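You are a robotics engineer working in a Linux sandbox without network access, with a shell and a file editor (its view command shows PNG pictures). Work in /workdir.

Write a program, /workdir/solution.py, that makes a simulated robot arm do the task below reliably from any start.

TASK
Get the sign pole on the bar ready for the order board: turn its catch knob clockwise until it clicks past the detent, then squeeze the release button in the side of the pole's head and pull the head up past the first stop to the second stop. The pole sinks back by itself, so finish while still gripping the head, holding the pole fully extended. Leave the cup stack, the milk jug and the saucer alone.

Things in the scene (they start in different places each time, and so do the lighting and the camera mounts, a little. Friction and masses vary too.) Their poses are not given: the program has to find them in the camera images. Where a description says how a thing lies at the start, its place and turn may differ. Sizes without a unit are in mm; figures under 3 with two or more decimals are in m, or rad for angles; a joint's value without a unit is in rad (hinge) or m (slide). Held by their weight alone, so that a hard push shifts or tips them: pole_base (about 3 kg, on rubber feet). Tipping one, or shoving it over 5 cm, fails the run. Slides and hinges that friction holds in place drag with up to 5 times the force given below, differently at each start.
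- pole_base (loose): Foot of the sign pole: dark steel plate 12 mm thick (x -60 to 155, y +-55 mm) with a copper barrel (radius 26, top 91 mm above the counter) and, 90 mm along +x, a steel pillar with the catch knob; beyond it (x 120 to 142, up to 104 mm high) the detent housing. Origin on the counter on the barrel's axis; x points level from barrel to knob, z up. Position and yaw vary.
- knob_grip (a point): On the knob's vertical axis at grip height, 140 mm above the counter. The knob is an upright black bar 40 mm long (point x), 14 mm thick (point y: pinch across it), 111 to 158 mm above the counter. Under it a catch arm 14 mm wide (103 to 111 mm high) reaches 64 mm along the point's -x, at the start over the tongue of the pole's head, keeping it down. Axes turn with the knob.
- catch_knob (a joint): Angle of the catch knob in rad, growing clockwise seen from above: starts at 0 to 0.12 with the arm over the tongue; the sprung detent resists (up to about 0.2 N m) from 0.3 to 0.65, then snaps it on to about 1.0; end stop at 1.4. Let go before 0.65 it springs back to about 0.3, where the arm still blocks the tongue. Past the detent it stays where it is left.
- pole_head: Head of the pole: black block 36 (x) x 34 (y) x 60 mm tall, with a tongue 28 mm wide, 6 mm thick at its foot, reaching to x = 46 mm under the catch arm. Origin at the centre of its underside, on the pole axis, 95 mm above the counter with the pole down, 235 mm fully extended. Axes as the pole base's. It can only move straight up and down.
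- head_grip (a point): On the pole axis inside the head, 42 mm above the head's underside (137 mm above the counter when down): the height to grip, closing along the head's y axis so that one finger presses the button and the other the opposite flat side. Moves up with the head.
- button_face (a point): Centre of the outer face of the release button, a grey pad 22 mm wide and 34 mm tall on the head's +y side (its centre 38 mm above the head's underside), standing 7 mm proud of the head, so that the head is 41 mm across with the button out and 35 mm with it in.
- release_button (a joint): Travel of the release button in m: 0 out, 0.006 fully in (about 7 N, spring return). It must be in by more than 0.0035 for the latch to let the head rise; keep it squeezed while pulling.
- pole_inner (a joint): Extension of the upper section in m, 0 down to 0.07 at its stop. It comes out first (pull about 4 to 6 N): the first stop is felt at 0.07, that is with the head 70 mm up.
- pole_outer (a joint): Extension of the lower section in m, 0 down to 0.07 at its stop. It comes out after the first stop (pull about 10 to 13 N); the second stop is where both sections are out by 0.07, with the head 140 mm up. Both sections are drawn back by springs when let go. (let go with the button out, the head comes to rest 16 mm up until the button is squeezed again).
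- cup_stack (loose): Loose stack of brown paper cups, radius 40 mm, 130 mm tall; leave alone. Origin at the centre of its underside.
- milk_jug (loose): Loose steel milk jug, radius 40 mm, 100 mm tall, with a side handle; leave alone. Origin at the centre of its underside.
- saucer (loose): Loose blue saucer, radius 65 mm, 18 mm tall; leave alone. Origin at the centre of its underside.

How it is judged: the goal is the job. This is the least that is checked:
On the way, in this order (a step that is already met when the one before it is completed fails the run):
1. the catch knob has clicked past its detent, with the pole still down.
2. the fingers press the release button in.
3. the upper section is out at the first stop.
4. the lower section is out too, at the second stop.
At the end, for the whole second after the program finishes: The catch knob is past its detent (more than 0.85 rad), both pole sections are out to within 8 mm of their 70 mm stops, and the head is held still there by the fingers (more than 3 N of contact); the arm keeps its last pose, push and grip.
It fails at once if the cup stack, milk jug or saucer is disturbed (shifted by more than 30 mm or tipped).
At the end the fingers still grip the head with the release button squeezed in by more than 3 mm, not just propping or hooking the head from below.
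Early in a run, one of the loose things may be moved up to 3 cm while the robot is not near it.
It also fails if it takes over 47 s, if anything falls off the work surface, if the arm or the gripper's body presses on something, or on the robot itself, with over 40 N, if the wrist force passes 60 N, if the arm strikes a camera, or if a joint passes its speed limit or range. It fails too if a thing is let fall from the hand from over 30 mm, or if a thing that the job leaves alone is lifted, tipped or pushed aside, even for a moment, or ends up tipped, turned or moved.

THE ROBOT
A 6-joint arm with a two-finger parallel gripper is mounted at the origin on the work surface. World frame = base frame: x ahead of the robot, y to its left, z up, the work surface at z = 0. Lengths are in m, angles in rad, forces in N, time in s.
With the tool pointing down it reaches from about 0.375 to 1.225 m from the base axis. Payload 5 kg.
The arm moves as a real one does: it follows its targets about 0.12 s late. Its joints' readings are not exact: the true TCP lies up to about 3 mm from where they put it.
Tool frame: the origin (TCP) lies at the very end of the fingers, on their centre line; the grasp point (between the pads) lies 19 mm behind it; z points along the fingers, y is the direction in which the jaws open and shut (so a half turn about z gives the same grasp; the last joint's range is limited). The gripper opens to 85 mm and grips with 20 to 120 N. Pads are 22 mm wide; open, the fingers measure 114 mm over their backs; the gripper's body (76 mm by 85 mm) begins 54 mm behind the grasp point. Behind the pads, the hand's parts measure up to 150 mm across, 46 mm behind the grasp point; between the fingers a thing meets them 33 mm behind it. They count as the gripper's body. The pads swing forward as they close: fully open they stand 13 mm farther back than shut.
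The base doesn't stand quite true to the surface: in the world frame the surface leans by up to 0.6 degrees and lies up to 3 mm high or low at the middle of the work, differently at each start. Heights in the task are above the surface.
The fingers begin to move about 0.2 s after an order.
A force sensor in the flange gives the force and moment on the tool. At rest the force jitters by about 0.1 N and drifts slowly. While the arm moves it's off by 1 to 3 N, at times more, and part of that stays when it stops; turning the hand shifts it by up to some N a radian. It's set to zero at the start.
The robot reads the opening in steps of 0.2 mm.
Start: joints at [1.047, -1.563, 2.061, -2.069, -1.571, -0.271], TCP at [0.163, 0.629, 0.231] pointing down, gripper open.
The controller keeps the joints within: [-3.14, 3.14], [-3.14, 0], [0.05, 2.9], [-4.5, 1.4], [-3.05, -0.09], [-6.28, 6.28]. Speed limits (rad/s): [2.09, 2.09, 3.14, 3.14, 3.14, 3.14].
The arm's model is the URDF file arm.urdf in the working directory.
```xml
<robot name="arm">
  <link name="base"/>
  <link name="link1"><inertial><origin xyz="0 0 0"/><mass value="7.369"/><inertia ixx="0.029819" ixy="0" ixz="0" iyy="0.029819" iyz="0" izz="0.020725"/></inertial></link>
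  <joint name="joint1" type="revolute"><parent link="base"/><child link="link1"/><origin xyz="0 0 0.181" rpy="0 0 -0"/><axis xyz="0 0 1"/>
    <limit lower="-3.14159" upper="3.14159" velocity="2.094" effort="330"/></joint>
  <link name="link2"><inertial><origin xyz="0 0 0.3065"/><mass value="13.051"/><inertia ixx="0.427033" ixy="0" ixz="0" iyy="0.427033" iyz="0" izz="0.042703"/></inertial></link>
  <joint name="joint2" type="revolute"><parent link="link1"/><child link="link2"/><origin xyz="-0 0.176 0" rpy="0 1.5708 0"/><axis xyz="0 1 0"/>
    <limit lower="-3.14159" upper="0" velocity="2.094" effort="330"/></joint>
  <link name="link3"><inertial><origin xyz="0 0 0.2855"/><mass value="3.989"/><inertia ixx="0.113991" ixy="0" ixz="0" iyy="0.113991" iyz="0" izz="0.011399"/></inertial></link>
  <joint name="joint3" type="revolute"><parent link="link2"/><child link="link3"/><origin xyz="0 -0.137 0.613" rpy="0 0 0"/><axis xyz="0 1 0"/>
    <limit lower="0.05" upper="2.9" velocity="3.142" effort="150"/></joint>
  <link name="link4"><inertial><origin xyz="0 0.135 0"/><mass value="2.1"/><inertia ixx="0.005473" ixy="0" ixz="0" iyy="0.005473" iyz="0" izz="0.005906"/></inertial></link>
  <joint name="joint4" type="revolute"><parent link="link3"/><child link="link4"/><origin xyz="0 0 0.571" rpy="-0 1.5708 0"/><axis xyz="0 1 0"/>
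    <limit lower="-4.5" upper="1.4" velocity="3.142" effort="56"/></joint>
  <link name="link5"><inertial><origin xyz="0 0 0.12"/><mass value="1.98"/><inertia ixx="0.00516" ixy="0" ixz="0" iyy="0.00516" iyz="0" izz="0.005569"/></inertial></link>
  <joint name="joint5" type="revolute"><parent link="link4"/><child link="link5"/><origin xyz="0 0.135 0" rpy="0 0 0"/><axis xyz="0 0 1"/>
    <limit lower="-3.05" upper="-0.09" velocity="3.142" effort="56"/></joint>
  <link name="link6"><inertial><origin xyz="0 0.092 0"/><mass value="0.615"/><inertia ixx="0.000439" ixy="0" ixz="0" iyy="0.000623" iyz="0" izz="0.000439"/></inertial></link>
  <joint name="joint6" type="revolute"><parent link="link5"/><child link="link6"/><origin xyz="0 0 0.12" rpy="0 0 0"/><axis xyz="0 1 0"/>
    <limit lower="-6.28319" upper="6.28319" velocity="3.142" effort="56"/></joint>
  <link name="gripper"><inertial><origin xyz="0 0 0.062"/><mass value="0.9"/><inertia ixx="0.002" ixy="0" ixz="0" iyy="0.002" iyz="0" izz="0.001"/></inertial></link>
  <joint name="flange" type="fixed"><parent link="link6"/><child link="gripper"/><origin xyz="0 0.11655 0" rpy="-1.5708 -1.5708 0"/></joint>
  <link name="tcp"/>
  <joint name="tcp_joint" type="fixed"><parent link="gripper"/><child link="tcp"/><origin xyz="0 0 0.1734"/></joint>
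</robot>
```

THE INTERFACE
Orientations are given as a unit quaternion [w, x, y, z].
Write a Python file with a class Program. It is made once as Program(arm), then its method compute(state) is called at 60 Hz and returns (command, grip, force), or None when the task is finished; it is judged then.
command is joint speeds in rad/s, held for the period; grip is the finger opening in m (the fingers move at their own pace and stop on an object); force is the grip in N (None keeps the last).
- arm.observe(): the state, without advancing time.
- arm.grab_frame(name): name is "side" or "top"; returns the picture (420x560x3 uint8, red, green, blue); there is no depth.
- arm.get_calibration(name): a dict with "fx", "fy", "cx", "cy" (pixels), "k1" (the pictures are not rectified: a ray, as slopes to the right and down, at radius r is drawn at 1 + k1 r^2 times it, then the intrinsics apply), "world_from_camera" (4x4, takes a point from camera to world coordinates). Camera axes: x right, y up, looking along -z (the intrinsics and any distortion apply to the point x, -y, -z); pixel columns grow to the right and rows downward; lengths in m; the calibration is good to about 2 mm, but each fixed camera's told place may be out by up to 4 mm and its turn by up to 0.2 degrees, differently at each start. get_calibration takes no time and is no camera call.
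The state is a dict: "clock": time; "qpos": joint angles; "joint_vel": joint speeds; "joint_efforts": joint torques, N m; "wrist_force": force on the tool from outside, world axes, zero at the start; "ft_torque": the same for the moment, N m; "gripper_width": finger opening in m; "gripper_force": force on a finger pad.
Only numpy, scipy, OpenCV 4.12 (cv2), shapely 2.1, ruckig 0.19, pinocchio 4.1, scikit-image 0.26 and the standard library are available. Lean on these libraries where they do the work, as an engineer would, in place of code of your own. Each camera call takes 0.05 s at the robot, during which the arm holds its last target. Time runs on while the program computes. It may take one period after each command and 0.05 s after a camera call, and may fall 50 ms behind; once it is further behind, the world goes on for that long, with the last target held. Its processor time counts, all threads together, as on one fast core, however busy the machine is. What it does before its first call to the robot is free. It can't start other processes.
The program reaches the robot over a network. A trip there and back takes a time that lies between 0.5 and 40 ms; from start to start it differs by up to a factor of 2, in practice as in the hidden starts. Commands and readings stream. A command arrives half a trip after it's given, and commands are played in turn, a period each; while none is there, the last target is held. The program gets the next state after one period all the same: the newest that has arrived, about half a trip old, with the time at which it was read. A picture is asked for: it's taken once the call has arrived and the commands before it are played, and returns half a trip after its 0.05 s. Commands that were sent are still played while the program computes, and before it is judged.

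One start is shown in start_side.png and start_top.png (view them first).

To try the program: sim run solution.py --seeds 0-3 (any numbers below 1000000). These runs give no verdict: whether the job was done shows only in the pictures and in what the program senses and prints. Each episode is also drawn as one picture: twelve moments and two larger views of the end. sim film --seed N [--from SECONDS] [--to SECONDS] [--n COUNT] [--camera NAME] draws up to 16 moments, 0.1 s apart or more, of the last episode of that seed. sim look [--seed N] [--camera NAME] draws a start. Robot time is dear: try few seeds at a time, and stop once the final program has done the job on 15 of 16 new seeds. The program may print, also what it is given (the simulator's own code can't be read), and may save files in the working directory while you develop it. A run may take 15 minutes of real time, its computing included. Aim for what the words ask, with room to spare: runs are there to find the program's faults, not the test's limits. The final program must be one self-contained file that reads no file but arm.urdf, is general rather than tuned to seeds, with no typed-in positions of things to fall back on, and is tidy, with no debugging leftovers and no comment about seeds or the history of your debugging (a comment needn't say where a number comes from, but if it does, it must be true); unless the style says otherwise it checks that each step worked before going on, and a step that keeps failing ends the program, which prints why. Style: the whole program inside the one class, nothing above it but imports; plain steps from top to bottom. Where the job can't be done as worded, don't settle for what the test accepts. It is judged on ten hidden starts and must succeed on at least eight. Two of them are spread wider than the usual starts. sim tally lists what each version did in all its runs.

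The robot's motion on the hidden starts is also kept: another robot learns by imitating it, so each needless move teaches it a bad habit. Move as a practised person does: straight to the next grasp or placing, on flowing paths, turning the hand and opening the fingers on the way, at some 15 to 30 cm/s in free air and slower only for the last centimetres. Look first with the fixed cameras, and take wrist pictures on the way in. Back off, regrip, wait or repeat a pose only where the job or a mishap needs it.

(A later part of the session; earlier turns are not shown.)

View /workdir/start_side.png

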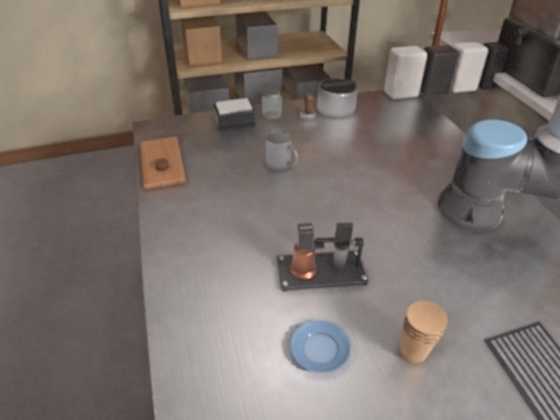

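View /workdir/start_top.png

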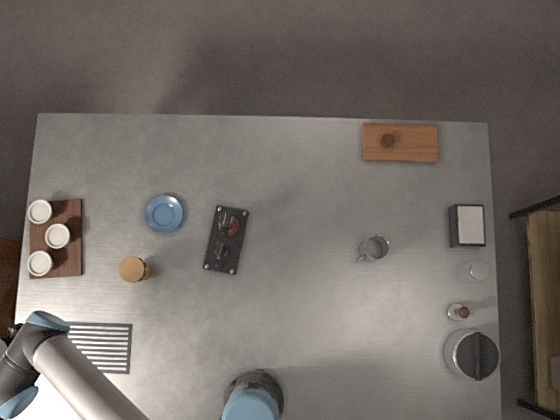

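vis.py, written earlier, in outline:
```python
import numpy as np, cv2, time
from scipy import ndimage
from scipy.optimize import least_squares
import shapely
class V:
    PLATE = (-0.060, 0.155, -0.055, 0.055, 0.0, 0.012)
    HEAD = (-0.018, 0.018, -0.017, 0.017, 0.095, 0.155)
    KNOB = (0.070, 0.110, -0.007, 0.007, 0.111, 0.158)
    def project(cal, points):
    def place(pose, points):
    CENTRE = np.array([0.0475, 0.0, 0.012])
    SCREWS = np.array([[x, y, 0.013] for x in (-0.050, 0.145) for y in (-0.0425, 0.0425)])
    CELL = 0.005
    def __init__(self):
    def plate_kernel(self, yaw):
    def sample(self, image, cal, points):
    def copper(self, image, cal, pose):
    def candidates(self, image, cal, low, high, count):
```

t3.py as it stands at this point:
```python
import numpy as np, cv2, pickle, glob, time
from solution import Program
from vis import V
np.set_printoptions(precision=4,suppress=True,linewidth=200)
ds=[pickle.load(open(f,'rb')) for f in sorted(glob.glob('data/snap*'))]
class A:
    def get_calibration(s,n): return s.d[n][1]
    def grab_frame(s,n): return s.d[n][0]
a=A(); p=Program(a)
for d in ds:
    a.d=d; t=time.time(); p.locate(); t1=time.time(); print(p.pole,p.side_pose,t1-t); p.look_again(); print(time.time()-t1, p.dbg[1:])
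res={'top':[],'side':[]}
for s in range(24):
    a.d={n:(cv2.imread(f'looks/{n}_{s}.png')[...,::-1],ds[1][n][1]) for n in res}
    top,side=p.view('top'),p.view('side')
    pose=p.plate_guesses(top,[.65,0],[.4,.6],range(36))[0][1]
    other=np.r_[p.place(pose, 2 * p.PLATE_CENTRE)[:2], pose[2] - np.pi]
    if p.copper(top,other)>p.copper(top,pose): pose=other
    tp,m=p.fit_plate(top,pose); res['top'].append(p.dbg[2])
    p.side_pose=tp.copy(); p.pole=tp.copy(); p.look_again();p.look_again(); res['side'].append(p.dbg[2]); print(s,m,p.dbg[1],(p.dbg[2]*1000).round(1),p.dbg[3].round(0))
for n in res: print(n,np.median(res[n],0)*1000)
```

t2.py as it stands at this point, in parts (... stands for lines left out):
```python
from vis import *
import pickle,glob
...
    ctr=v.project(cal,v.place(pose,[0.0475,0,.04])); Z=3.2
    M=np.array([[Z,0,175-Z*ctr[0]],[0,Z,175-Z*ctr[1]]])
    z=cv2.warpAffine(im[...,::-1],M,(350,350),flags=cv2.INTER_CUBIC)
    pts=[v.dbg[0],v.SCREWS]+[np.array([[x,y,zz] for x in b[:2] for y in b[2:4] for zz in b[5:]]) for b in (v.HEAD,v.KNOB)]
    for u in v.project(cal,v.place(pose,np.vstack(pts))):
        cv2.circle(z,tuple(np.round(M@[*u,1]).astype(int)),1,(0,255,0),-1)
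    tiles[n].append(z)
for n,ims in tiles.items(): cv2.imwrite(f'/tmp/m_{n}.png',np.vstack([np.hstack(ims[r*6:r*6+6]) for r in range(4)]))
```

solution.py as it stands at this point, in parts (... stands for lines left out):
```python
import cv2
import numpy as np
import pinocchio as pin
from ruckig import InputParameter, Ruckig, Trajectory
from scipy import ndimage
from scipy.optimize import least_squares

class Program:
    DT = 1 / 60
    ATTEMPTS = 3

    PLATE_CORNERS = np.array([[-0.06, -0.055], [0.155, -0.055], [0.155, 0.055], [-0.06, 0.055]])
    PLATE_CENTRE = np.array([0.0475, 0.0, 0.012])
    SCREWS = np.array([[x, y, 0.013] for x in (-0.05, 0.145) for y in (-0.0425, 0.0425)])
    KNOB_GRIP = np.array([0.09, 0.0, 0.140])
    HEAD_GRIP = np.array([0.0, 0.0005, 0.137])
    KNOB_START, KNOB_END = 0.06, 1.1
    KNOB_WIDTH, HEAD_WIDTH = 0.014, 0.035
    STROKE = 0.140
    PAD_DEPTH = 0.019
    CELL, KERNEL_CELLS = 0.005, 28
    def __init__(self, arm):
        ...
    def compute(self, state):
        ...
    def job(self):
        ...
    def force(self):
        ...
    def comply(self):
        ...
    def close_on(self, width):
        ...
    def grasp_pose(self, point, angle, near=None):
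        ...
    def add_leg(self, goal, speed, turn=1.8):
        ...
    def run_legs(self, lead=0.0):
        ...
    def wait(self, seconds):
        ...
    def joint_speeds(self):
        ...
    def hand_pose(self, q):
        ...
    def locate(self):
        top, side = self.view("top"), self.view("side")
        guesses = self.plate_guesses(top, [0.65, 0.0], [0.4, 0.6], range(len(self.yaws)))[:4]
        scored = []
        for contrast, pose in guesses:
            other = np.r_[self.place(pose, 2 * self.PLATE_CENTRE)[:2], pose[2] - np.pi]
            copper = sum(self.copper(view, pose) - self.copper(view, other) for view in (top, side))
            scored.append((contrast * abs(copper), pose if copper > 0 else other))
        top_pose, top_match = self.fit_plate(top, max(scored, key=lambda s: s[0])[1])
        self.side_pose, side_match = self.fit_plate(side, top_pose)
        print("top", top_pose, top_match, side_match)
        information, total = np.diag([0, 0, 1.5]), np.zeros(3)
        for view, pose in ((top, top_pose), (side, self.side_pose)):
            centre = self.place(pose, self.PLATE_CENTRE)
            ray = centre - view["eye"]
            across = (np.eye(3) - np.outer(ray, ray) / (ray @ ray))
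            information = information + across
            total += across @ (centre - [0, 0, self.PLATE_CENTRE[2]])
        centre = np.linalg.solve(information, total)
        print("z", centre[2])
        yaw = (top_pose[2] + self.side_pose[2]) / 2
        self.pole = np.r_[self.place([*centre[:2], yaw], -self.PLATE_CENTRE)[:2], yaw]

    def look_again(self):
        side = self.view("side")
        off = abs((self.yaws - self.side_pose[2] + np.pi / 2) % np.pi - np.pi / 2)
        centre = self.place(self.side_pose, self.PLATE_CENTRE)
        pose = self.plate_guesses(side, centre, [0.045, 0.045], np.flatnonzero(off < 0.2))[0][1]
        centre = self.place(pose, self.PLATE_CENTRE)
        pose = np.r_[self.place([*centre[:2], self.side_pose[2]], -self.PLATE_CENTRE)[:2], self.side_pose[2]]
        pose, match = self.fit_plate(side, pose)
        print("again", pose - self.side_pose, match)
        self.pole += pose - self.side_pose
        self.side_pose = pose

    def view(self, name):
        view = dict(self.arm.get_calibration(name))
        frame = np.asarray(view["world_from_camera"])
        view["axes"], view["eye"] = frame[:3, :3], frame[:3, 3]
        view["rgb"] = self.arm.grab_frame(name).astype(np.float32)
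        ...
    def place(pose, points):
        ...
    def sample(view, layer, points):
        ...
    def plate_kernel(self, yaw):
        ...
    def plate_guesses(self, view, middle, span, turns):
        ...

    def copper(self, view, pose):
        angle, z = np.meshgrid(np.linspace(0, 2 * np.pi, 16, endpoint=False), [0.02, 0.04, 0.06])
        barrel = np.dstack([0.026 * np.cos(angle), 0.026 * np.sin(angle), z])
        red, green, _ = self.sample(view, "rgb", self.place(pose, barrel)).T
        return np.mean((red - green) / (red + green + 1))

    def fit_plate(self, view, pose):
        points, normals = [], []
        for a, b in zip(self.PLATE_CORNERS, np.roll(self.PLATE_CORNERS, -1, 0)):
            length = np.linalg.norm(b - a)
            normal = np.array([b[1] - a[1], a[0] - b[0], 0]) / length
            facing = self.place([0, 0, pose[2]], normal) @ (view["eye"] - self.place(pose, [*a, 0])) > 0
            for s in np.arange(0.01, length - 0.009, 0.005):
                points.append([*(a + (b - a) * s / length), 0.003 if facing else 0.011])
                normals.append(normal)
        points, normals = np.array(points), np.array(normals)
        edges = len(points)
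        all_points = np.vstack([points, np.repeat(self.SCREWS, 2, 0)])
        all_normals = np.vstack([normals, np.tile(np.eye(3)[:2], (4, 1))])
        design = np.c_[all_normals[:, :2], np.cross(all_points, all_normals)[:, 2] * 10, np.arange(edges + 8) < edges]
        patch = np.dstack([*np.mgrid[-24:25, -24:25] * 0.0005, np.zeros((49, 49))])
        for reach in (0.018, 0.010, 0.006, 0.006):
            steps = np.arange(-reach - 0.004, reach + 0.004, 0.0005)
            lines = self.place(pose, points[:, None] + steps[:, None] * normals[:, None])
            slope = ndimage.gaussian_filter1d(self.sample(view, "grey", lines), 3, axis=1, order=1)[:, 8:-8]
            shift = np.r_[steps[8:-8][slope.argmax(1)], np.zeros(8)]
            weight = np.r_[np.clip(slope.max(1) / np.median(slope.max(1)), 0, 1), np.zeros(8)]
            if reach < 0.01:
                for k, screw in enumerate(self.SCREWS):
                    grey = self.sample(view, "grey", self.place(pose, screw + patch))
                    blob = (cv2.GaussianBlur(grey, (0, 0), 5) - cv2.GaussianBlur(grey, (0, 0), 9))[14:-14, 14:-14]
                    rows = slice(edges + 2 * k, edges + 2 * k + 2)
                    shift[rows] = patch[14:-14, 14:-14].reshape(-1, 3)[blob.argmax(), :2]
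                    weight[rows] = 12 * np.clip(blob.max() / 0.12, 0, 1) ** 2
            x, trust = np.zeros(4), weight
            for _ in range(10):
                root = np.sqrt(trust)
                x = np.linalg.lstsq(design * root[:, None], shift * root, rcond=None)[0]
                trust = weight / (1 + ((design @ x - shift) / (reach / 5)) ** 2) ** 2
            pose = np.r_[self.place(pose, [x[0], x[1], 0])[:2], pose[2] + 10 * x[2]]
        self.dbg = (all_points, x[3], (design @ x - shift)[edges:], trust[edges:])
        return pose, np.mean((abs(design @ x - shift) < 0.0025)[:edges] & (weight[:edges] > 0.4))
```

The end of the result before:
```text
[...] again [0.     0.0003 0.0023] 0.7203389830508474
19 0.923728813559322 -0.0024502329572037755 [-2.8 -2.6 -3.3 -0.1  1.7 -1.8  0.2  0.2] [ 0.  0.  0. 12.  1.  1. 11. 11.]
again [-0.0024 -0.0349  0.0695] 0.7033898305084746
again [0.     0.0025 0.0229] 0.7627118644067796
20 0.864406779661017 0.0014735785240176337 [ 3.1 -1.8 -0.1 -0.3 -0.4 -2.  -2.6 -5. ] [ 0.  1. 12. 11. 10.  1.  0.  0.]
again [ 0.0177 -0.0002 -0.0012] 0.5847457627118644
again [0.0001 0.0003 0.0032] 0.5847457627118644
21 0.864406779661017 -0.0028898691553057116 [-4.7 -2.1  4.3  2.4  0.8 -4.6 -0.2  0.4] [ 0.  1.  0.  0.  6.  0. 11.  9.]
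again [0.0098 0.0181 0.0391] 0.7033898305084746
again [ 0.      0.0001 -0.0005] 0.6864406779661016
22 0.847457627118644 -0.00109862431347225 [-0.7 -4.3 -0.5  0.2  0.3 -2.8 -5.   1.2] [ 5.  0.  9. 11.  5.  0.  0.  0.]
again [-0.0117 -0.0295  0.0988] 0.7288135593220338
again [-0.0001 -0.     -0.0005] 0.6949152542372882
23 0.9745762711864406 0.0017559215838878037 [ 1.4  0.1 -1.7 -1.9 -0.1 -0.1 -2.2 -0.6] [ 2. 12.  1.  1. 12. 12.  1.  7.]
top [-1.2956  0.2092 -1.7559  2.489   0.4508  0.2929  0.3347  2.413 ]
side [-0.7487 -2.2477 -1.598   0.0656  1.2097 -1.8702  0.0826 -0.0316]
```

```bash
cd /workdir; cat > t4.py <<'E'
import numpy as np, cv2, pickle, glob, time
from solution import Program
ds=[pickle.load(open(f,'rb')) for f in sorted(glob.glob('data/snap*'))]
class A:
    def get_calibration(s,n): return s.d[n][1]
    def grab_frame(s,n): return s.d[n][0]
a=A(); p=Program(a)
from vis import V
v=V()
x,y=np.meshgrid(np.arange(-.08,.175,.00025),np.arange(-.075,.075,.00025)); G=np.dstack([x,y,x*0+.013])
acc={'top':0,'side':0}
for s in range(24):
    a.d={n:(cv2.imread(f'looks/{n}_{s}.png')[...,::-1],ds[1][n][1]) for n in acc}
    for n in acc:
        im,cal=a.d[n]
        c=v.candidates(im,cal,(0.25,-0.55),(1.0,0.55),4) if n=='top' else v.candidates(im,cal,pose[:2]-.1,pose[:2]+.1,2)
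        cu=[v.copper(im,cal,p_) for _,p_ in c]
        k=np.argmax([sc*(cu[i]-cu[i^1]) for i,(sc,p_) in enumerate(c)])
        pose,q=v.fit(im,cal,c[k][1])
        acc[n]=acc[n]+p.sample(p.view(n),'rgb',p.place(pose,G))/24
for n in acc:
  g=acc[n][...,0]
  for sx,sy,_ in p.SCREWS:
    m=(np.hypot(x-sx,y-sy)<.007); w=np.clip(g-(g[m].max()*.6+g[m].min()*.4),0,None)*m
    print(n,(w*x).sum()/w.sum(),(w*y).sum()/w.sum())
cv2.imwrite('/tmp/r.png',np.vstack(list(acc.values()))[...,::-1]*1.5)
E
python3 t4.py
```

View /tmp/r.png

```text
top -0.04868182611052471 -0.04350236831041011
top -0.04856822661144293 0.03998282954719853
top 0.1443069687227914 -0.04381610931760189
top 0.14477367442699238 0.03974387322690015
side -0.04871784047358253 -0.04056924466390449
side -0.04780023064649453 0.04282633276433313
side 0.1447236888126648 -0.04082420206550658
side 0.14558320090200785 0.04375290055024202
[ WARN:0@8.792] global loadsave.cpp:1063 imwrite_ Unsupported depth image for selected encoder is fallbacked to CV_8U.
```

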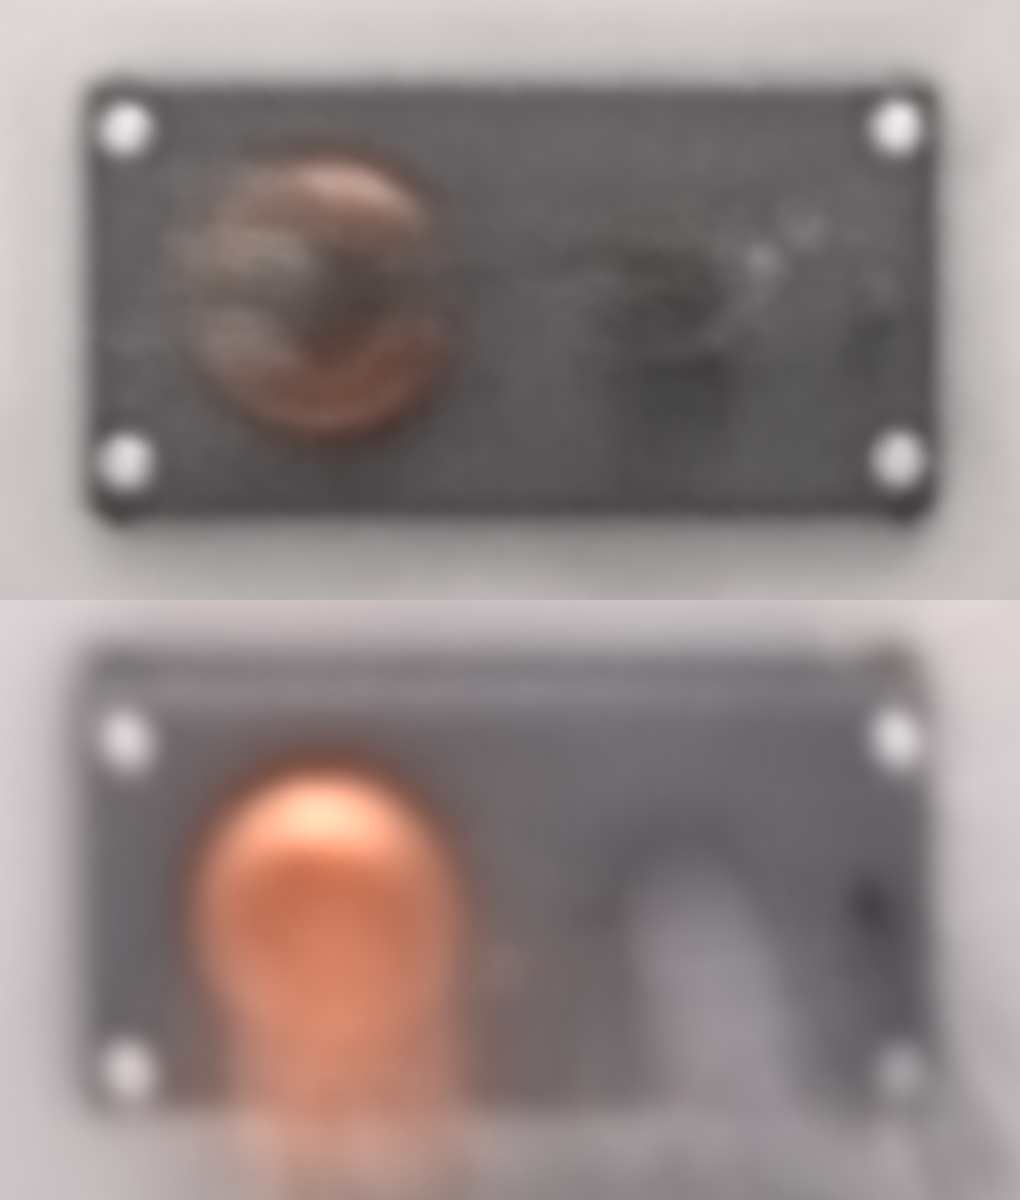

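```bash
cd /workdir; python3 - <<'E'
s=open('solution.py').read()
s=s.replace("[[x, y, 0.013] for x in (-0.05, 0.145) for y in (-0.0425, 0.0425)]","[[x, y, 0.014] for x in (-0.049, 0.144) for y in (-0.042, 0.042)]")
a=s.index("                    grey = self.sample(view, \"grey\", self.place(pose, screw")
b=s.index("            x, trust")
s=s[:a]+'''                    blob = cv2.GaussianBlur(self.sample(view, "grey", self.place(pose, screw + patch)), (0, 0), 4)
                    inner = blob[14:-14, 14:-14]
                    i, j = np.unravel_index(inner.argmax(), inner.shape)
                    if 0 < i < 20 and 0 < j < 20:
                        rows = slice(edges + 2 * k, edges + 2 * k + 2)
                        shift[rows] = patch[i + 14, j + 14, :2]
                        weight[rows] = 15 * np.clip((inner.max() - blob.min()) / 0.5, 0, 1) ** 2
'''+s[b:]
a=s.index("    def look_again"); b=s.index("    def view(")
s=s[:a]+'''    def look_again(self):
        side = self.view("side")
        x, y = np.mgrid[-0.12:0.215:0.002, -0.115:0.115:0.002]
        grid = self.place(self.side_pose, np.dstack([x, y, np.full_like(x, 0.012)]))
        before, now = self.sample(self.side, "grey", grid), self.sample(side, "grey", grid)
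        _, likeness, _, (j, i) = cv2.minMaxLoc(cv2.matchTemplate(now, before[24:-24, 24:-24], cv2.TM_CCOEFF_NORMED))
        pose, match = self.fit_plate(side, self.side_pose + [*(grid[i, j] - grid[24, 24])[:2], 0])
        print("again", pose - self.side_pose, likeness, match)
        self.pole += pose - self.side_pose
        self.side, self.side_pose = side, pose

'''+s[b:]
s=s.replace('        print("top", top_pose','        self.side = side\n        print("top", top_pose')
open('solution.py','w').write(s)
s=open('t3.py').read()
s=s.replace("p.side_pose=tp.copy(); p.pole=tp.copy(); p.look_again();p.look_again();","""g=max([(c*p.copper(side,q),q) for c,q0 in p.plate_guesses(side,p.place(tp,p.PLATE_CENTRE),[.07,.07],range(36)) for q in (q0,np.r_[p.place(q0, 2 * p.PLATE_CENTRE)[:2], q0[2] - np.pi])],key=lambda x:x[0])[1]
    sp,m2=p.fit_plate(side,p.fit_plate(side,g)[0])
    errs=np.array([p.fit_plate(side,sp+np.random.uniform(-1,1,3)*[.011,.011,.02])[0]-sp for _ in range(20)]); print(m2,abs(errs).max(0),end=' '); p.fit_plate(side,sp);""")
open('t3.py','w').write(s)
E
python3 t3.py
cat > dev.py <<'E'
import numpy as np, pickle, time
exec(open('solution.py').read())
np.set_printoptions(precision=4,suppress=True,linewidth=200)
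Base=Program
class Program(Base):
    log=[]; views=[]; phase=''
    def view(self,n):
        v=super().view(n); self.views.append((n,dict(v))); return v
    def compute(self,st):
        r=super().compute(st)
        self.log.append(dict(st,phase=self.phase,pose=self.hand_pose(st['qpos']),target=getattr(self,'target',np.zeros(4)).copy(),opening=self.opening))
        if r is None: pickle.dump((self.log,self.views),open('data/run_%d.pkl'%(time.time()*1000),'wb'))
        return r
E
cat > plot.py <<'E'
import numpy as np, cv2, pickle, glob, sys
def plot(f,t0=0):
    log,_=pickle.load(open(f,'rb')); log=[l for l in log[1:] if l['clock']>=t0]
    g=lambda k:np.array([l[k] for l in log]); t=g('clock'); P=g('pose'); P[:,3]=np.unwrap(P[:,3])
    sp=np.linalg.norm(P[3:,:3]-P[:-3,:3],axis=1)/np.maximum(t[3:]-t[:-3],1e-3); sp=np.r_[0,sp,0,0]
    rows=[('F',g('wrist_force')),('Tz',g('ft_torque')[:,2:]),('width,cmd mm, Fgrip',np.c_[g('gripper_width')*1e3,g('opening')*1e3,g('gripper_force')]),('speed,z',np.c_[sp,P[:,2]]),('yaw',P[:,3:])]
    W,H=1700,210; out=[]
    for name,Y in rows:
        h=H*2 if name=='F' else H
        im=np.full((h,W,3),255,np.uint8); lo,hi=Y.min(),Y.max()+1e-6
        X=60+(t-t[0])/(t[-1]-t[0])*(W-70); fy=lambda y:h-10-(y-lo)/(hi-lo)*(h-25)
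        for v in np.linspace(lo,hi,6):
            cv2.line(im,(60,int(fy(v))),(W,int(fy(v))),(225,225,225)); cv2.putText(im,'%.2f'%v,(0,int(fy(v))+4),0,.4,(0,0,0))
        for i in range(1,len(t)):
            if log[i]['phase']!=log[i-1]['phase']:
                cv2.line(im,(int(X[i]),0),(int(X[i]),h),(180,180,180))
                if name=='F': cv2.putText(im,'%s %.1f'%(log[i]['phase'],t[i]),(int(X[i]),25+i%5*12),0,.4,(0,0,0))
        for k in range(Y.shape[1]): cv2.polylines(im,[np.c_[X,fy(Y[:,k])].astype(np.int32)],False,[(0,0,255),(0,150,0),(255,0,0)][k],1,cv2.LINE_AA)
        cv2.putText(im,name,(70,12),0,.45,(0,0,0)); out.append(im)
    return np.vstack(out)
fs=sorted(glob.glob('data/run*'))
cv2.imwrite('/tmp/p.png',plot(fs[int(sys.argv[1])],float(sys.argv[2]) if len(sys.argv)>2 else 0))
E
```

```text
top [ 0.5265  0.2953 -2.0151] 0.5 0.7627118644067796
z 0.0008061979953622731
[ 0.5283  0.2926 -2.0129] [ 0.5294  0.2888 -2.0106] 0.0850973129272461
again [ 0.      0.     -0.0002] 1.0 0.7542372881355932
0.01978468894958496 (np.float64(-0.0008813613326472753), array([-0.0001, -0.0002,  0.0004, -0.0002, -0.0036, -0.0001, -0.0041, -0.0001]), array([14.9361, 14.1489, 12.1601, 14.1489,  0.1569, 14.7838,  0.0933, 14.7838]))
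top [ 0.6014 -0.0675  2.9246] 0.847457627118644 0.6016949152542372
z 0.000765216779253306
[ 0.5992 -0.0672  2.9331] [ 0.5965 -0.0684  2.9416] 0.07641220092773438
again [ 0.0001  0.0002 -0.0008] 1.0 0.6101694915254238
0.01604318618774414 (np.float64(0.0004954975814097446), array([ 0.0002, -0.0014, -0.    ,  0.0001, -0.0023, -0.0002, -0.    ,  0.0008]), array([13.9291,  2.9013, 14.9647, 14.5675,  0.7186, 14.0054,  0.    ,  0.    ]))
0.6610169491525424 [0.0003 0.0003 0.0065] 0 0.8559322033898306 0.00043386839806537294 [ 0.3 -1.4 -0.1  0.1 -1.7 -0.5 -0.1  0. ] [13.  3. 15. 15.  2. 11.  0.  0.]
0.7796610169491526 [0.0002 0.0004 0.001 ] 1 0.7627118644067796 -0.0007086164015048437 [-0.2 -0.3  1.7 -0.3 -4.7  0.1 -3.3 -0.4] [14. 13.  2. 13.  0. 15.  0. 12.]
0.6779661016949152 [0.0002 0.0001 0.0023] 2 0.9830508474576272 -0.002265929402387081 [ 0.  -0.1 -1.   2.9  2.  -0.1  0.  -0.1] [15. 15.  5.  0.  1. 15.  0.  0.]
0.635593220338983 [0.0019 0.0101 0.0654] 3 0.9152542372881356 -0.002559746250519354 [ 0.4 -0.5 -0.1 -0.5 -0.1 -0.4 -0.1  0.6] [ 0.  0.  0.  0. 15. 12.  0.  0.]
0.6016949152542372 [0.0006 0.0006 0.0088] 4 0.9067796610169492 -0.0021460080376054973 [-3.4 -0.3 -0.2  0.2 -0.4 -2.3  0.3  0.2] [ 0. 13.  0.  0. 12.  1. 13. 14.]
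0.6779661016949152 [0.0001 0.0003 0.0028] 5 0.788135593220339 -0.001717744026308355 [ 0.4 -0.7 -2.7  1.8 -0.1 -0.5  0.3  2. ] [13.  9.  0.  1. 15. 11. 14.  1.]
0.7203389830508474 [0.0002 0.0003 0.0021] 6 0.8898305084745762 -0.004009533903430747 [-0.2 -3.  -0.1  0.   2.3 -4.  -0.1 -0. ] [15.  0. 15. 15.  1.  0. 15. 15.]
0.711864406779661 [0.0001 0.0002 0.0012] 7 0.6186440677966102 0.0024360349903926426 [ 0.   4.3  0.4 -0.2  0.   0.1 -0.1  0.1] [15.  0. 12. 14.  0.  0.  0.  0.]
0.6864406779661016 [0.0002 0.0001 0.0026] 8 0.6186440677966102 -0.002182584647483386 [-0.1 -0.1 -0.4  2.4  1.4  0.1  0.1 -0.4] [15. 15. 12.  1.  3. 15.  0.  0.]
0.7796610169491526 [0.0002 0.0003 0.0024] 9 0.8813559322033898 -0.0020202954274858133 [ 0.1 -0.1 -0.3  1.9  0.1 -0.3 -0.3 -4.3] [15. 15. 13.  1. 15. 13.  6.  0.]
0.6271186440677966 [0.0001 0.0003 0.0027] 10 0.9576271186440678 -0.005117460258292653 [-0.  -0.2 -0.  -0.2 -0.  -0.2 -0.  -0.2] [0. 0. 0. 0. 0. 0. 0. 0.]
0.6610169491525424 [0.0004 0.0003 0.0017] 11 0.788135593220339 -0.0008150334571233869 [-0.3 -0.1  1.  -4.6  0.2  0.3 -0.5 -2.7] [13. 15.  4.  0. 14. 13. 11.  0.]
0.635593220338983 [0.0002 0.0001 0.0009] 12 0.7457627118644068 -0.0017848304818665198 [ 2.8  0.   0.9  0.  -0.2  0.3 -0.1 -0.2] [ 0. 15.  6. 15. 14. 13.  0.  0.]
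0.6949152542372882 [0.0003 0.0005 0.0051] 13 0.9830508474576272 -0.0022990485098572508 [-0.2 -1.5 -1.2  1.   1.3 -0.7  0.3  1.8] [14.  2.  4.  5.  3.  9. 13.  1.]
0.635593220338983 [0.0002 0.0002 0.0061] 14 0.9067796610169492 -0.003131700482165187 [ 0.4 -2.4 -0.6  0.1 -0.1 -0.4 -0.1  0.1] [12.  1. 10. 15. 15. 12.  0.  0.]
0.7711864406779662 [0.0004 0.0002 0.0026] 15 1.0 -0.002270955065214495 [-0.2 -0.3 -0.5  0.2  1.3 -0.2  0.5 -0.2] [14. 13. 11. 14.  3. 14.  0.  0.]
0.6186440677966102 [0.0005 0.0003 0.0023] 16 0.9322033898305084 -0.0008715844633645357 [-0.  -0.1  4.4 -0.1 -0.  -0.  -3.1 -4.5] [ 0.  0.  0. 15. 15. 15.  0.  0.]
0.2796610169491525 [0.0024 0.011  0.1291] 17 0.6779661016949152 -0.0014175449343957118 [-0.3  0.5  0.2  0.5 -0.3 -0.5  0.2 -0.5] [0. 0. 0. 0. 0. 0. 0. 0.]
0.5508474576271186 [0.0002 0.0002 0.0014] 18 0.7966101694915254 0.0002489861090700628 [-0.8 -0.1 -3.4 -0.1  0.7  0.6  0.1 -0.4] [ 7. 15.  0. 15.  9.  9. 15. 13.]
0.6864406779661016 [0.0003 0.0001 0.0034] 19 0.9322033898305084 -0.001181771124184667 [-0.1 -0.1 -0.2 -0.1  0.9  0.1  0.3 -0.9] [15. 15. 14. 15.  6. 15. 13.  6.]
0.3220338983050847 [0.0012 0.0113 0.1047] 20 0.9152542372881356 -0.0019979663329696977 [-1.1 -1.1 -1.5 -1.1 -1.1 -0.3 -1.5 -0.3] [0. 0. 0. 0. 0. 0. 0. 0.]
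0.6016949152542372 [0.0002 0.0004 0.0023] 21 0.864406779661017 -0.002781465578488002 [-0.4  0.2 -0.4  0.2  0.1 -3.3 -1.9  0.2] [ 0.  0.  0.  0. 15.  0.  1. 14.]
0.6949152542372882 [0.0001 0.0001 0.002 ] 22 0.7627118644067796 -0.0010324968697356673 [-0.4 -2.6  0.  -0.1  0.1  0.2  0.   0.2] [10.  0. 15. 15.  0.  0.  0.  0.]
0.7796610169491526 [0.0002 0.0001 0.0012] 23 0.8728813559322034 0.0006814534843619227 [ 2.2  0.4 -0.3 -4.6 -2.3 -0.  -0.3 -0. ] [ 1. 12. 13.  0.  1. 15.  0.  0.]
top [-0.1911  0.1442  0.0348  1.0434  0.0141  0.2939 -0.0531  0.4348]
side [-0.1162 -0.1655 -0.2148  0.0274  0.0019 -0.2085 -0.068  -0.1423]
```

```bash
cd /workdir; python3 - <<'E'
s=open('solution.py').read()
s=s[:s.index("    def fit_plate")]+'''    def fit_plate(self, view, pose):
        points, normals = [], []
        for a, b in zip(self.PLATE_CORNERS, np.roll(self.PLATE_CORNERS, -1, 0)):
            length = np.linalg.norm(b - a)
            normal = np.array([b[1] - a[1], a[0] - b[0], 0]) / length
            facing = self.place([0, 0, pose[2]], normal) @ (view["eye"] - self.place(pose, [*a, 0])) > 0
            for s in np.arange(0.01, length - 0.009, 0.007):
                points.append([*(a + (b - a) * s / length), 0.002 if facing else 0.011])
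                normals.append(normal)
        points, normals = np.array(points), np.array(normals)
        on_end = normals[:, 0] != 0
        for reach, swing in ((0.024, 0.12), (0.010, 0.02)):
            shifts = np.arange(-reach, reach, 0.0005)
            lines = points[:, None] + shifts[:, None] * abs(normals)[:, None]
            centre, fits = self.place(pose, self.PLATE_CENTRE), []
            for yaw in pose[2] + np.linspace(-swing, swing, 11):
                trial = self.pose_about(centre, yaw)
                grey = self.sample(view, "grey", self.place(trial, lines))
                slope = ndimage.gaussian_filter1d(grey, 5, order=1) * normals.sum(1, keepdims=True)
                edge = np.tanh(slope / 0.025)
                along, across = edge[on_end].sum(0), edge[~on_end].sum(0)
                origin = self.place(trial, [shifts[along.argmax()], shifts[across.argmax()], 0])
                fits.append(((along.max() + across.max()) / len(points), np.r_[origin[:2], yaw]))
            match, pose = max(fits, key=lambda fit: fit[0])
        self.dbg = (points,0,0,0)
        return pose, match

    def pose_about(self, centre, yaw):
        return np.r_[self.place([centre[0], centre[1], yaw], -self.PLATE_CENTRE)[:2], yaw]
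'''
open('solution.py','w').write(s)
E
cat > t3.py <<'E'
import numpy as np, cv2, pickle, glob, time
from solution import Program
from vis import V
np.set_printoptions(precision=4,suppress=True,linewidth=200)
ds=[pickle.load(open(f,'rb')) for f in sorted(glob.glob('data/snap*'))]
class A:
    def get_calibration(s,n): return s.d[n][1]
    def grab_frame(s,n): return s.d[n][0]
a=A(); p=Program(a)
for d in ds:
    a.d=d; t=time.time(); p.locate(); t1=time.time(); print(p.pole,p.side_pose,t1-t); p.look_again(); print(time.time()-t1)
tiles={'top':[],'side':[]}
for s in range(24):
    a.d={n:(cv2.imread(f'looks/{n}_{s}.png')[...,::-1],ds[1][n][1]) for n in tiles}
    print(s,end=' ')
    for n in tiles:
        v=p.view(n); im,cal=a.d[n]
        gs=p.plate_guesses(v,[.65,0],[.4,.6],range(36))[:4] if n=='top' else p.plate_guesses(v,p.place(pose,p.PLATE_CENTRE),[.07,.07],range(36))
        g=max([(c*p.copper(v,q),q) for c,q0 in gs for q in (q0,np.r_[p.place(q0, 2 * p.PLATE_CENTRE)[:2], q0[2] - np.pi])],key=lambda x:x[0])[1]
        pose,m=p.fit_plate(v,p.fit_plate(v,g)[0])
        errs=np.array([p.fit_plate(v,pose+np.random.uniform(-1,1,3)*[.012,.012,.03])[0]-pose for _ in range(10)]); print(n,pose,round(m,2),abs(errs).max(0),'wrong',round(p.fit_plate(v,pose+[.04,.04,0])[1],2),end=' ')
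        ctr=V.project(cal,V.place(pose,[0.0475,0,.04])); Z=3.2
        M=np.array([[Z,0,175-Z*ctr[0]],[0,Z,175-Z*ctr[1]]])
        z=cv2.warpAffine(im[...,::-1].copy(),M,(350,350),flags=cv2.INTER_CUBIC)
        p.fit_plate(v,pose)
        pts=[p.dbg[0],p.SCREWS]+[np.array([[x,y,zz] for x in b[:2] for y in b[2:4] for zz in b[5:]]) for b in (V.HEAD,V.KNOB)]
        for u in V.project(cal,V.place(pose,np.vstack(pts))):
            cv2.circle(z,tuple(np.round(M@[*u,1]).astype(int)),1,(0,255,0),-1)
        tiles[n].append(z)
    print()
for n,ims in tiles.items(): cv2.imwrite(f'/tmp/m_{n}.png',np.vstack([np.hstack(ims[r*6:r*6+6]) for r in range(4)]))
E
python3 t3.py
```

View /tmp/m_side.png

```text
top [ 0.522   0.2971 -1.9991] 0.7264327979513145 0.6478635050137465
z 0.0009858684794376467
[ 0.5251  0.2932 -2.0011] [ 0.5274  0.2881 -2.0031] 0.10093069076538086
again [0. 0. 0.] 0.9999940991401672 0.6478635050137465
0.030213594436645508
top [ 0.6023 -0.0682  2.9391] 0.8546053321856125 0.5757914309412494
z 0.0003586647733088885
[ 0.6001 -0.0676  2.9411] [ 0.5978 -0.0676  2.9431] 0.09238123893737793
again [ 0. -0.  0.] 1.0 0.5757914309412494
0.026417016983032227
0 top [ 0.6023 -0.0682  2.9391] 0.85 [0.0003 0.0002 0.0044] wrong 0.14 side [ 0.5974 -0.0678  2.9391] 0.58 [0.0005 0.0002 0.0049] wrong 0.18 
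1 top [ 0.5202  0.278  -1.9791] 0.76 [0.0004 0.0003 0.0039] wrong 0.42 side [ 0.5154  0.2636 -1.9751] 0.64 [0.0002 0.0004 0.0025] wrong 0.4 
2 top [ 0.5421  0.0645 -3.2056] 0.84 [0.0003 0.0003 0.0025] wrong 0.13 side [ 0.5297  0.0641 -3.2176] 0.52 [0.0002 0.0003 0.0068] wrong 0.15 
3 top [ 0.6427 -0.1552  3.0423] 0.85 [0.0003 0.0002 0.0024] wrong 0.21 side [ 0.6425 -0.1003 -3.2216] 0.47 [0.0004 0.0005 0.0075] wrong 0.14 
4 top [ 0.6252 -0.0973  2.4827] 0.85 [0.0005 0.0003 0.0029] wrong 0.24 side [ 0.6588 -0.0585  2.586 ] 0.45 [0.0006 0.0004 0.0076] wrong 0.11 
5 top [0.5323 0.1898 2.7605] 0.87 [0.0003 0.0004 0.0037] wrong 0.26 side [0.5304 0.1986 2.8085] 0.54 [0.0002 0.0002 0.0058] wrong 0.14 
6 top [ 0.6092 -0.0373  2.7053] 0.83 [0.0005 0.0005 0.0042] wrong 0.25 side [ 0.6377 -0.0096  2.7213] 0.57 [0.0002 0.0008 0.0068] wrong 0.18 
7 top [0.4852 0.1295 2.5347] 0.85 [0.0003 0.0006 0.0041] wrong 0.3 side [0.4791 0.1192 2.634 ] 0.48 [0.0004 0.0004 0.0043] wrong 0.1 
8 top [ 0.5203  0.2024 -2.7645] 0.85 [0.0003 0.0004 0.0027] wrong 0.49 side [ 0.5057  0.1868 -2.6813] 0.51 [0.0003 0.0003 0.0033] wrong 0.29 
9 top [ 0.6339  0.082  -2.1737] 0.91 [0.0003 0.0005 0.0052] wrong 0.59 side [ 0.6321  0.0802 -2.1617] 0.56 [0.0003 0.0005 0.0023] wrong 0.44 
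10 top [ 0.7071 -0.107   3.0343] 0.76 [0.0002 0.0003 0.0022] wrong 0.18 side [ 0.6827 -0.0957 -3.2176] 0.31 [0.0002 0.0003 0.004 ] wrong 0.11 
11 top [ 0.5234 -0.0196  2.4755] 0.87 [0.0003 0.0002 0.0022] wrong 0.3 side [ 0.5459 -0.0275  2.5427] 0.53 [0.0004 0.0007 0.0047] wrong 0.12 
12 top [ 0.6445  0.2718 -3.1256] 0.88 [0.0003 0.0004 0.0024] wrong 0.19 side [ 0.6241  0.2406 -3.0656] 0.59 [0.0003 0.0005 0.0021] wrong 0.09 
13 top [0.6646 0.2337 3.0543] 0.83 [0.0003 0.0005 0.0031] wrong 0.12 side [ 0.6616  0.2487 -3.2336] 0.58 [0.0004 0.0003 0.0031] wrong 0.12 
14 top [ 0.7007 -0.0184 -2.7493] 0.89 [0.0005 0.0004 0.0021] wrong 0.55 side [ 0.6813  0.0071 -2.7013] 0.46 [0.0003 0.0005 0.0029] wrong 0.25 
15 top [0.6909 0.0922 2.9198] 0.84 [0.0003 0.0004 0.0042] wrong 0.09 side [0.6676 0.111  2.9351] 0.59 [0.0004 0.0002 0.0028] wrong 0.08 
16 top [ 0.499  -0.0202  2.9471] 0.91 [0.0004 0.0004 0.0037] wrong 0.19 side [ 0.5176 -0.0145 -3.2616] 0.5 [0.0003 0.0003 0.0058] wrong 0.19 
17 top [ 0.6098 -0.1118 -2.9711] 0.72 [0.0004 0.0004 0.0028] wrong 0.16 side [ 0.5974 -0.0961 -2.9216] 0.5 [0.0004 0.0003 0.0043] wrong 0.19 
18 top [0.5939 0.1159 2.3642] 0.77 [0.0005 0.0002 0.0022] wrong 0.22 side [0.555  0.1302 2.3995] 0.49 [0.0002 0.0004 0.0029] wrong 0.17 
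19 top [0.446  0.2174 2.8005] 0.77 [0.0002 0.0005 0.0032] wrong 0.17 side [0.4754 0.2056 2.8245] 0.54 [0.0006 0.0002 0.0037] wrong 0.14 
20 top [0.5716 0.0083 2.9271] 0.87 [0.0004 0.0002 0.002 ] wrong 0.19 side [ 0.5715 -0.0227  3.0078] 0.56 [0.0003 0.0005 0.0031] wrong 0.16 
21 top [0.5943 0.0276 2.2569] 0.74 [0.0005 0.0004 0.0033] wrong 0.21 side [0.612  0.0268 2.2569] 0.4 [0.0005 0.0005 0.0042] wrong 0.12 
22 top [ 0.5783 -0.1109 -2.6733] 0.85 [0.0003 0.0003 0.0027] wrong 0.49 side [ 0.5877 -0.093  -2.6413] 0.4 [0.0004 0.0004 0.0051] wrong 0.24 
23 top [0.637  0.0704 2.9711] 0.88 [0.0005 0.0003 0.0021] wrong 0.2 side [0.6259 0.0418 3.0423] 0.54 [0.0003 0.0003 0.0047] wrong 0.16
```

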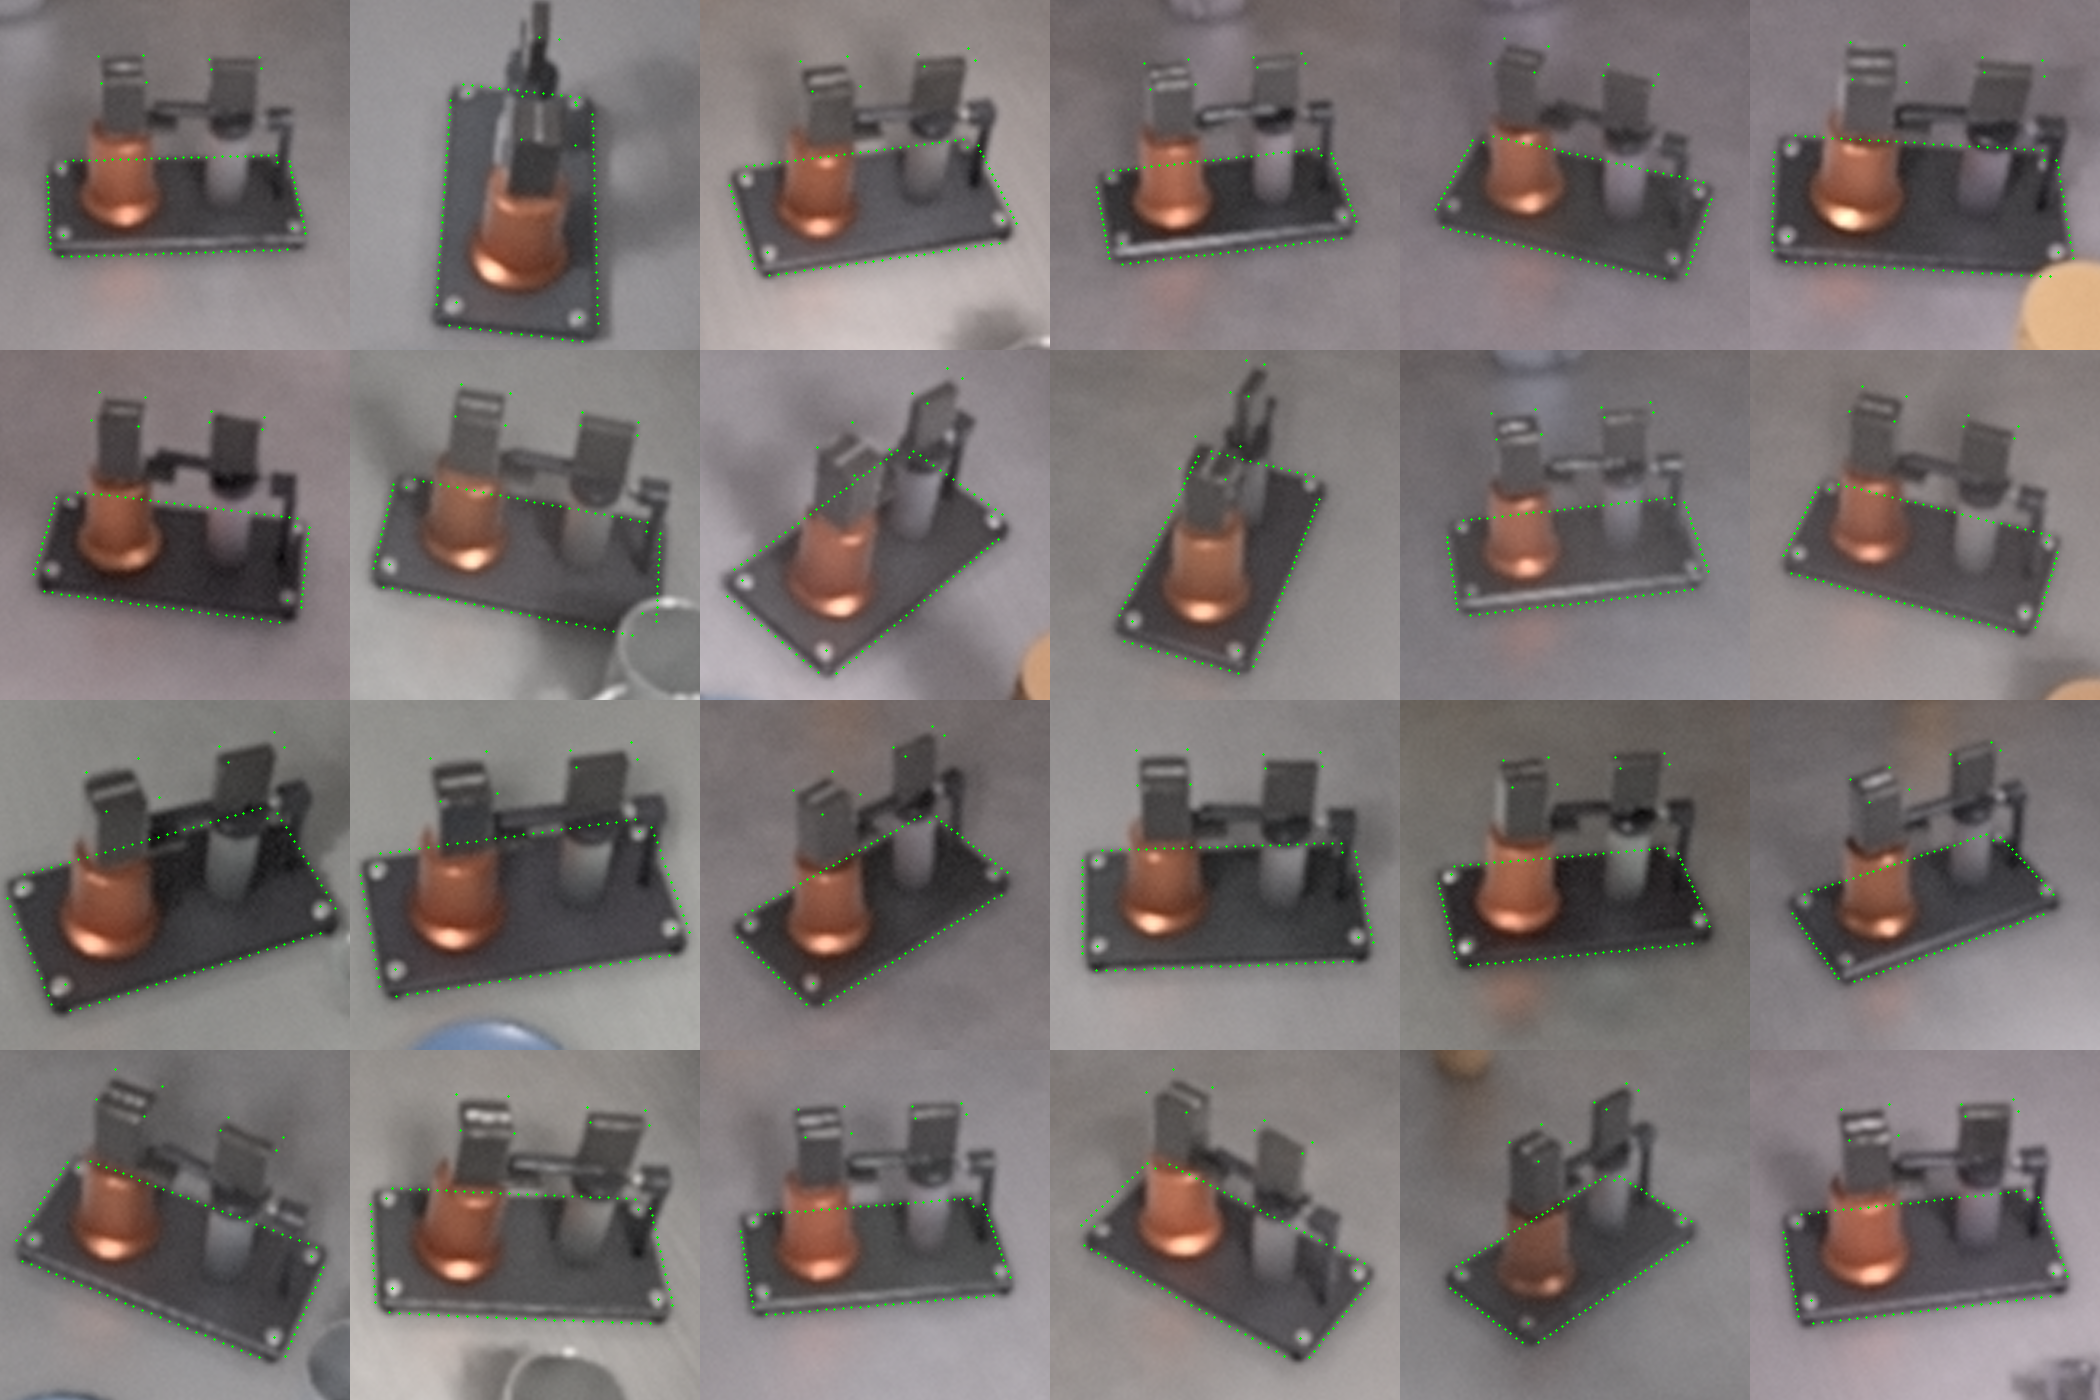

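```bash
cd /workdir; sim run dev.py --seeds 0; python3 plot.py -1; ls pics | tail -3
```

View /tmp/p.png

```text
seed 0: ran (17.03 s)
  peaks (forces smoothed over 0.04 s; joint_speed as a share of its limit): {'wrist_N': 56.49, 'joint_speed': 0.55}
  printed:
    top [ 0.6023 -0.0682  2.9391] 0.8531880149721587 0.5747540454522775
    z 0.0003586647733088885
    pole [ 0.6001 -0.0676  2.9411] [ 0.5978 -0.0676  2.9431]
    again [ 0. -0.  0.] 0.9980300068855286 0.5732405942389983
    offset [-0.0021 -0.0064  0.      0.    ] 0.013623
    offset [ 0.0006 -0.0036  0.     -1.04  ] 0.013623
    offset [-0.0024 -0.0067  0.      0.    ] 0.033938
seed 0 drawn, picture: /workdir/pics/film_3_0.png
1 run
look_7.png
look_8.png
look_9.png
```

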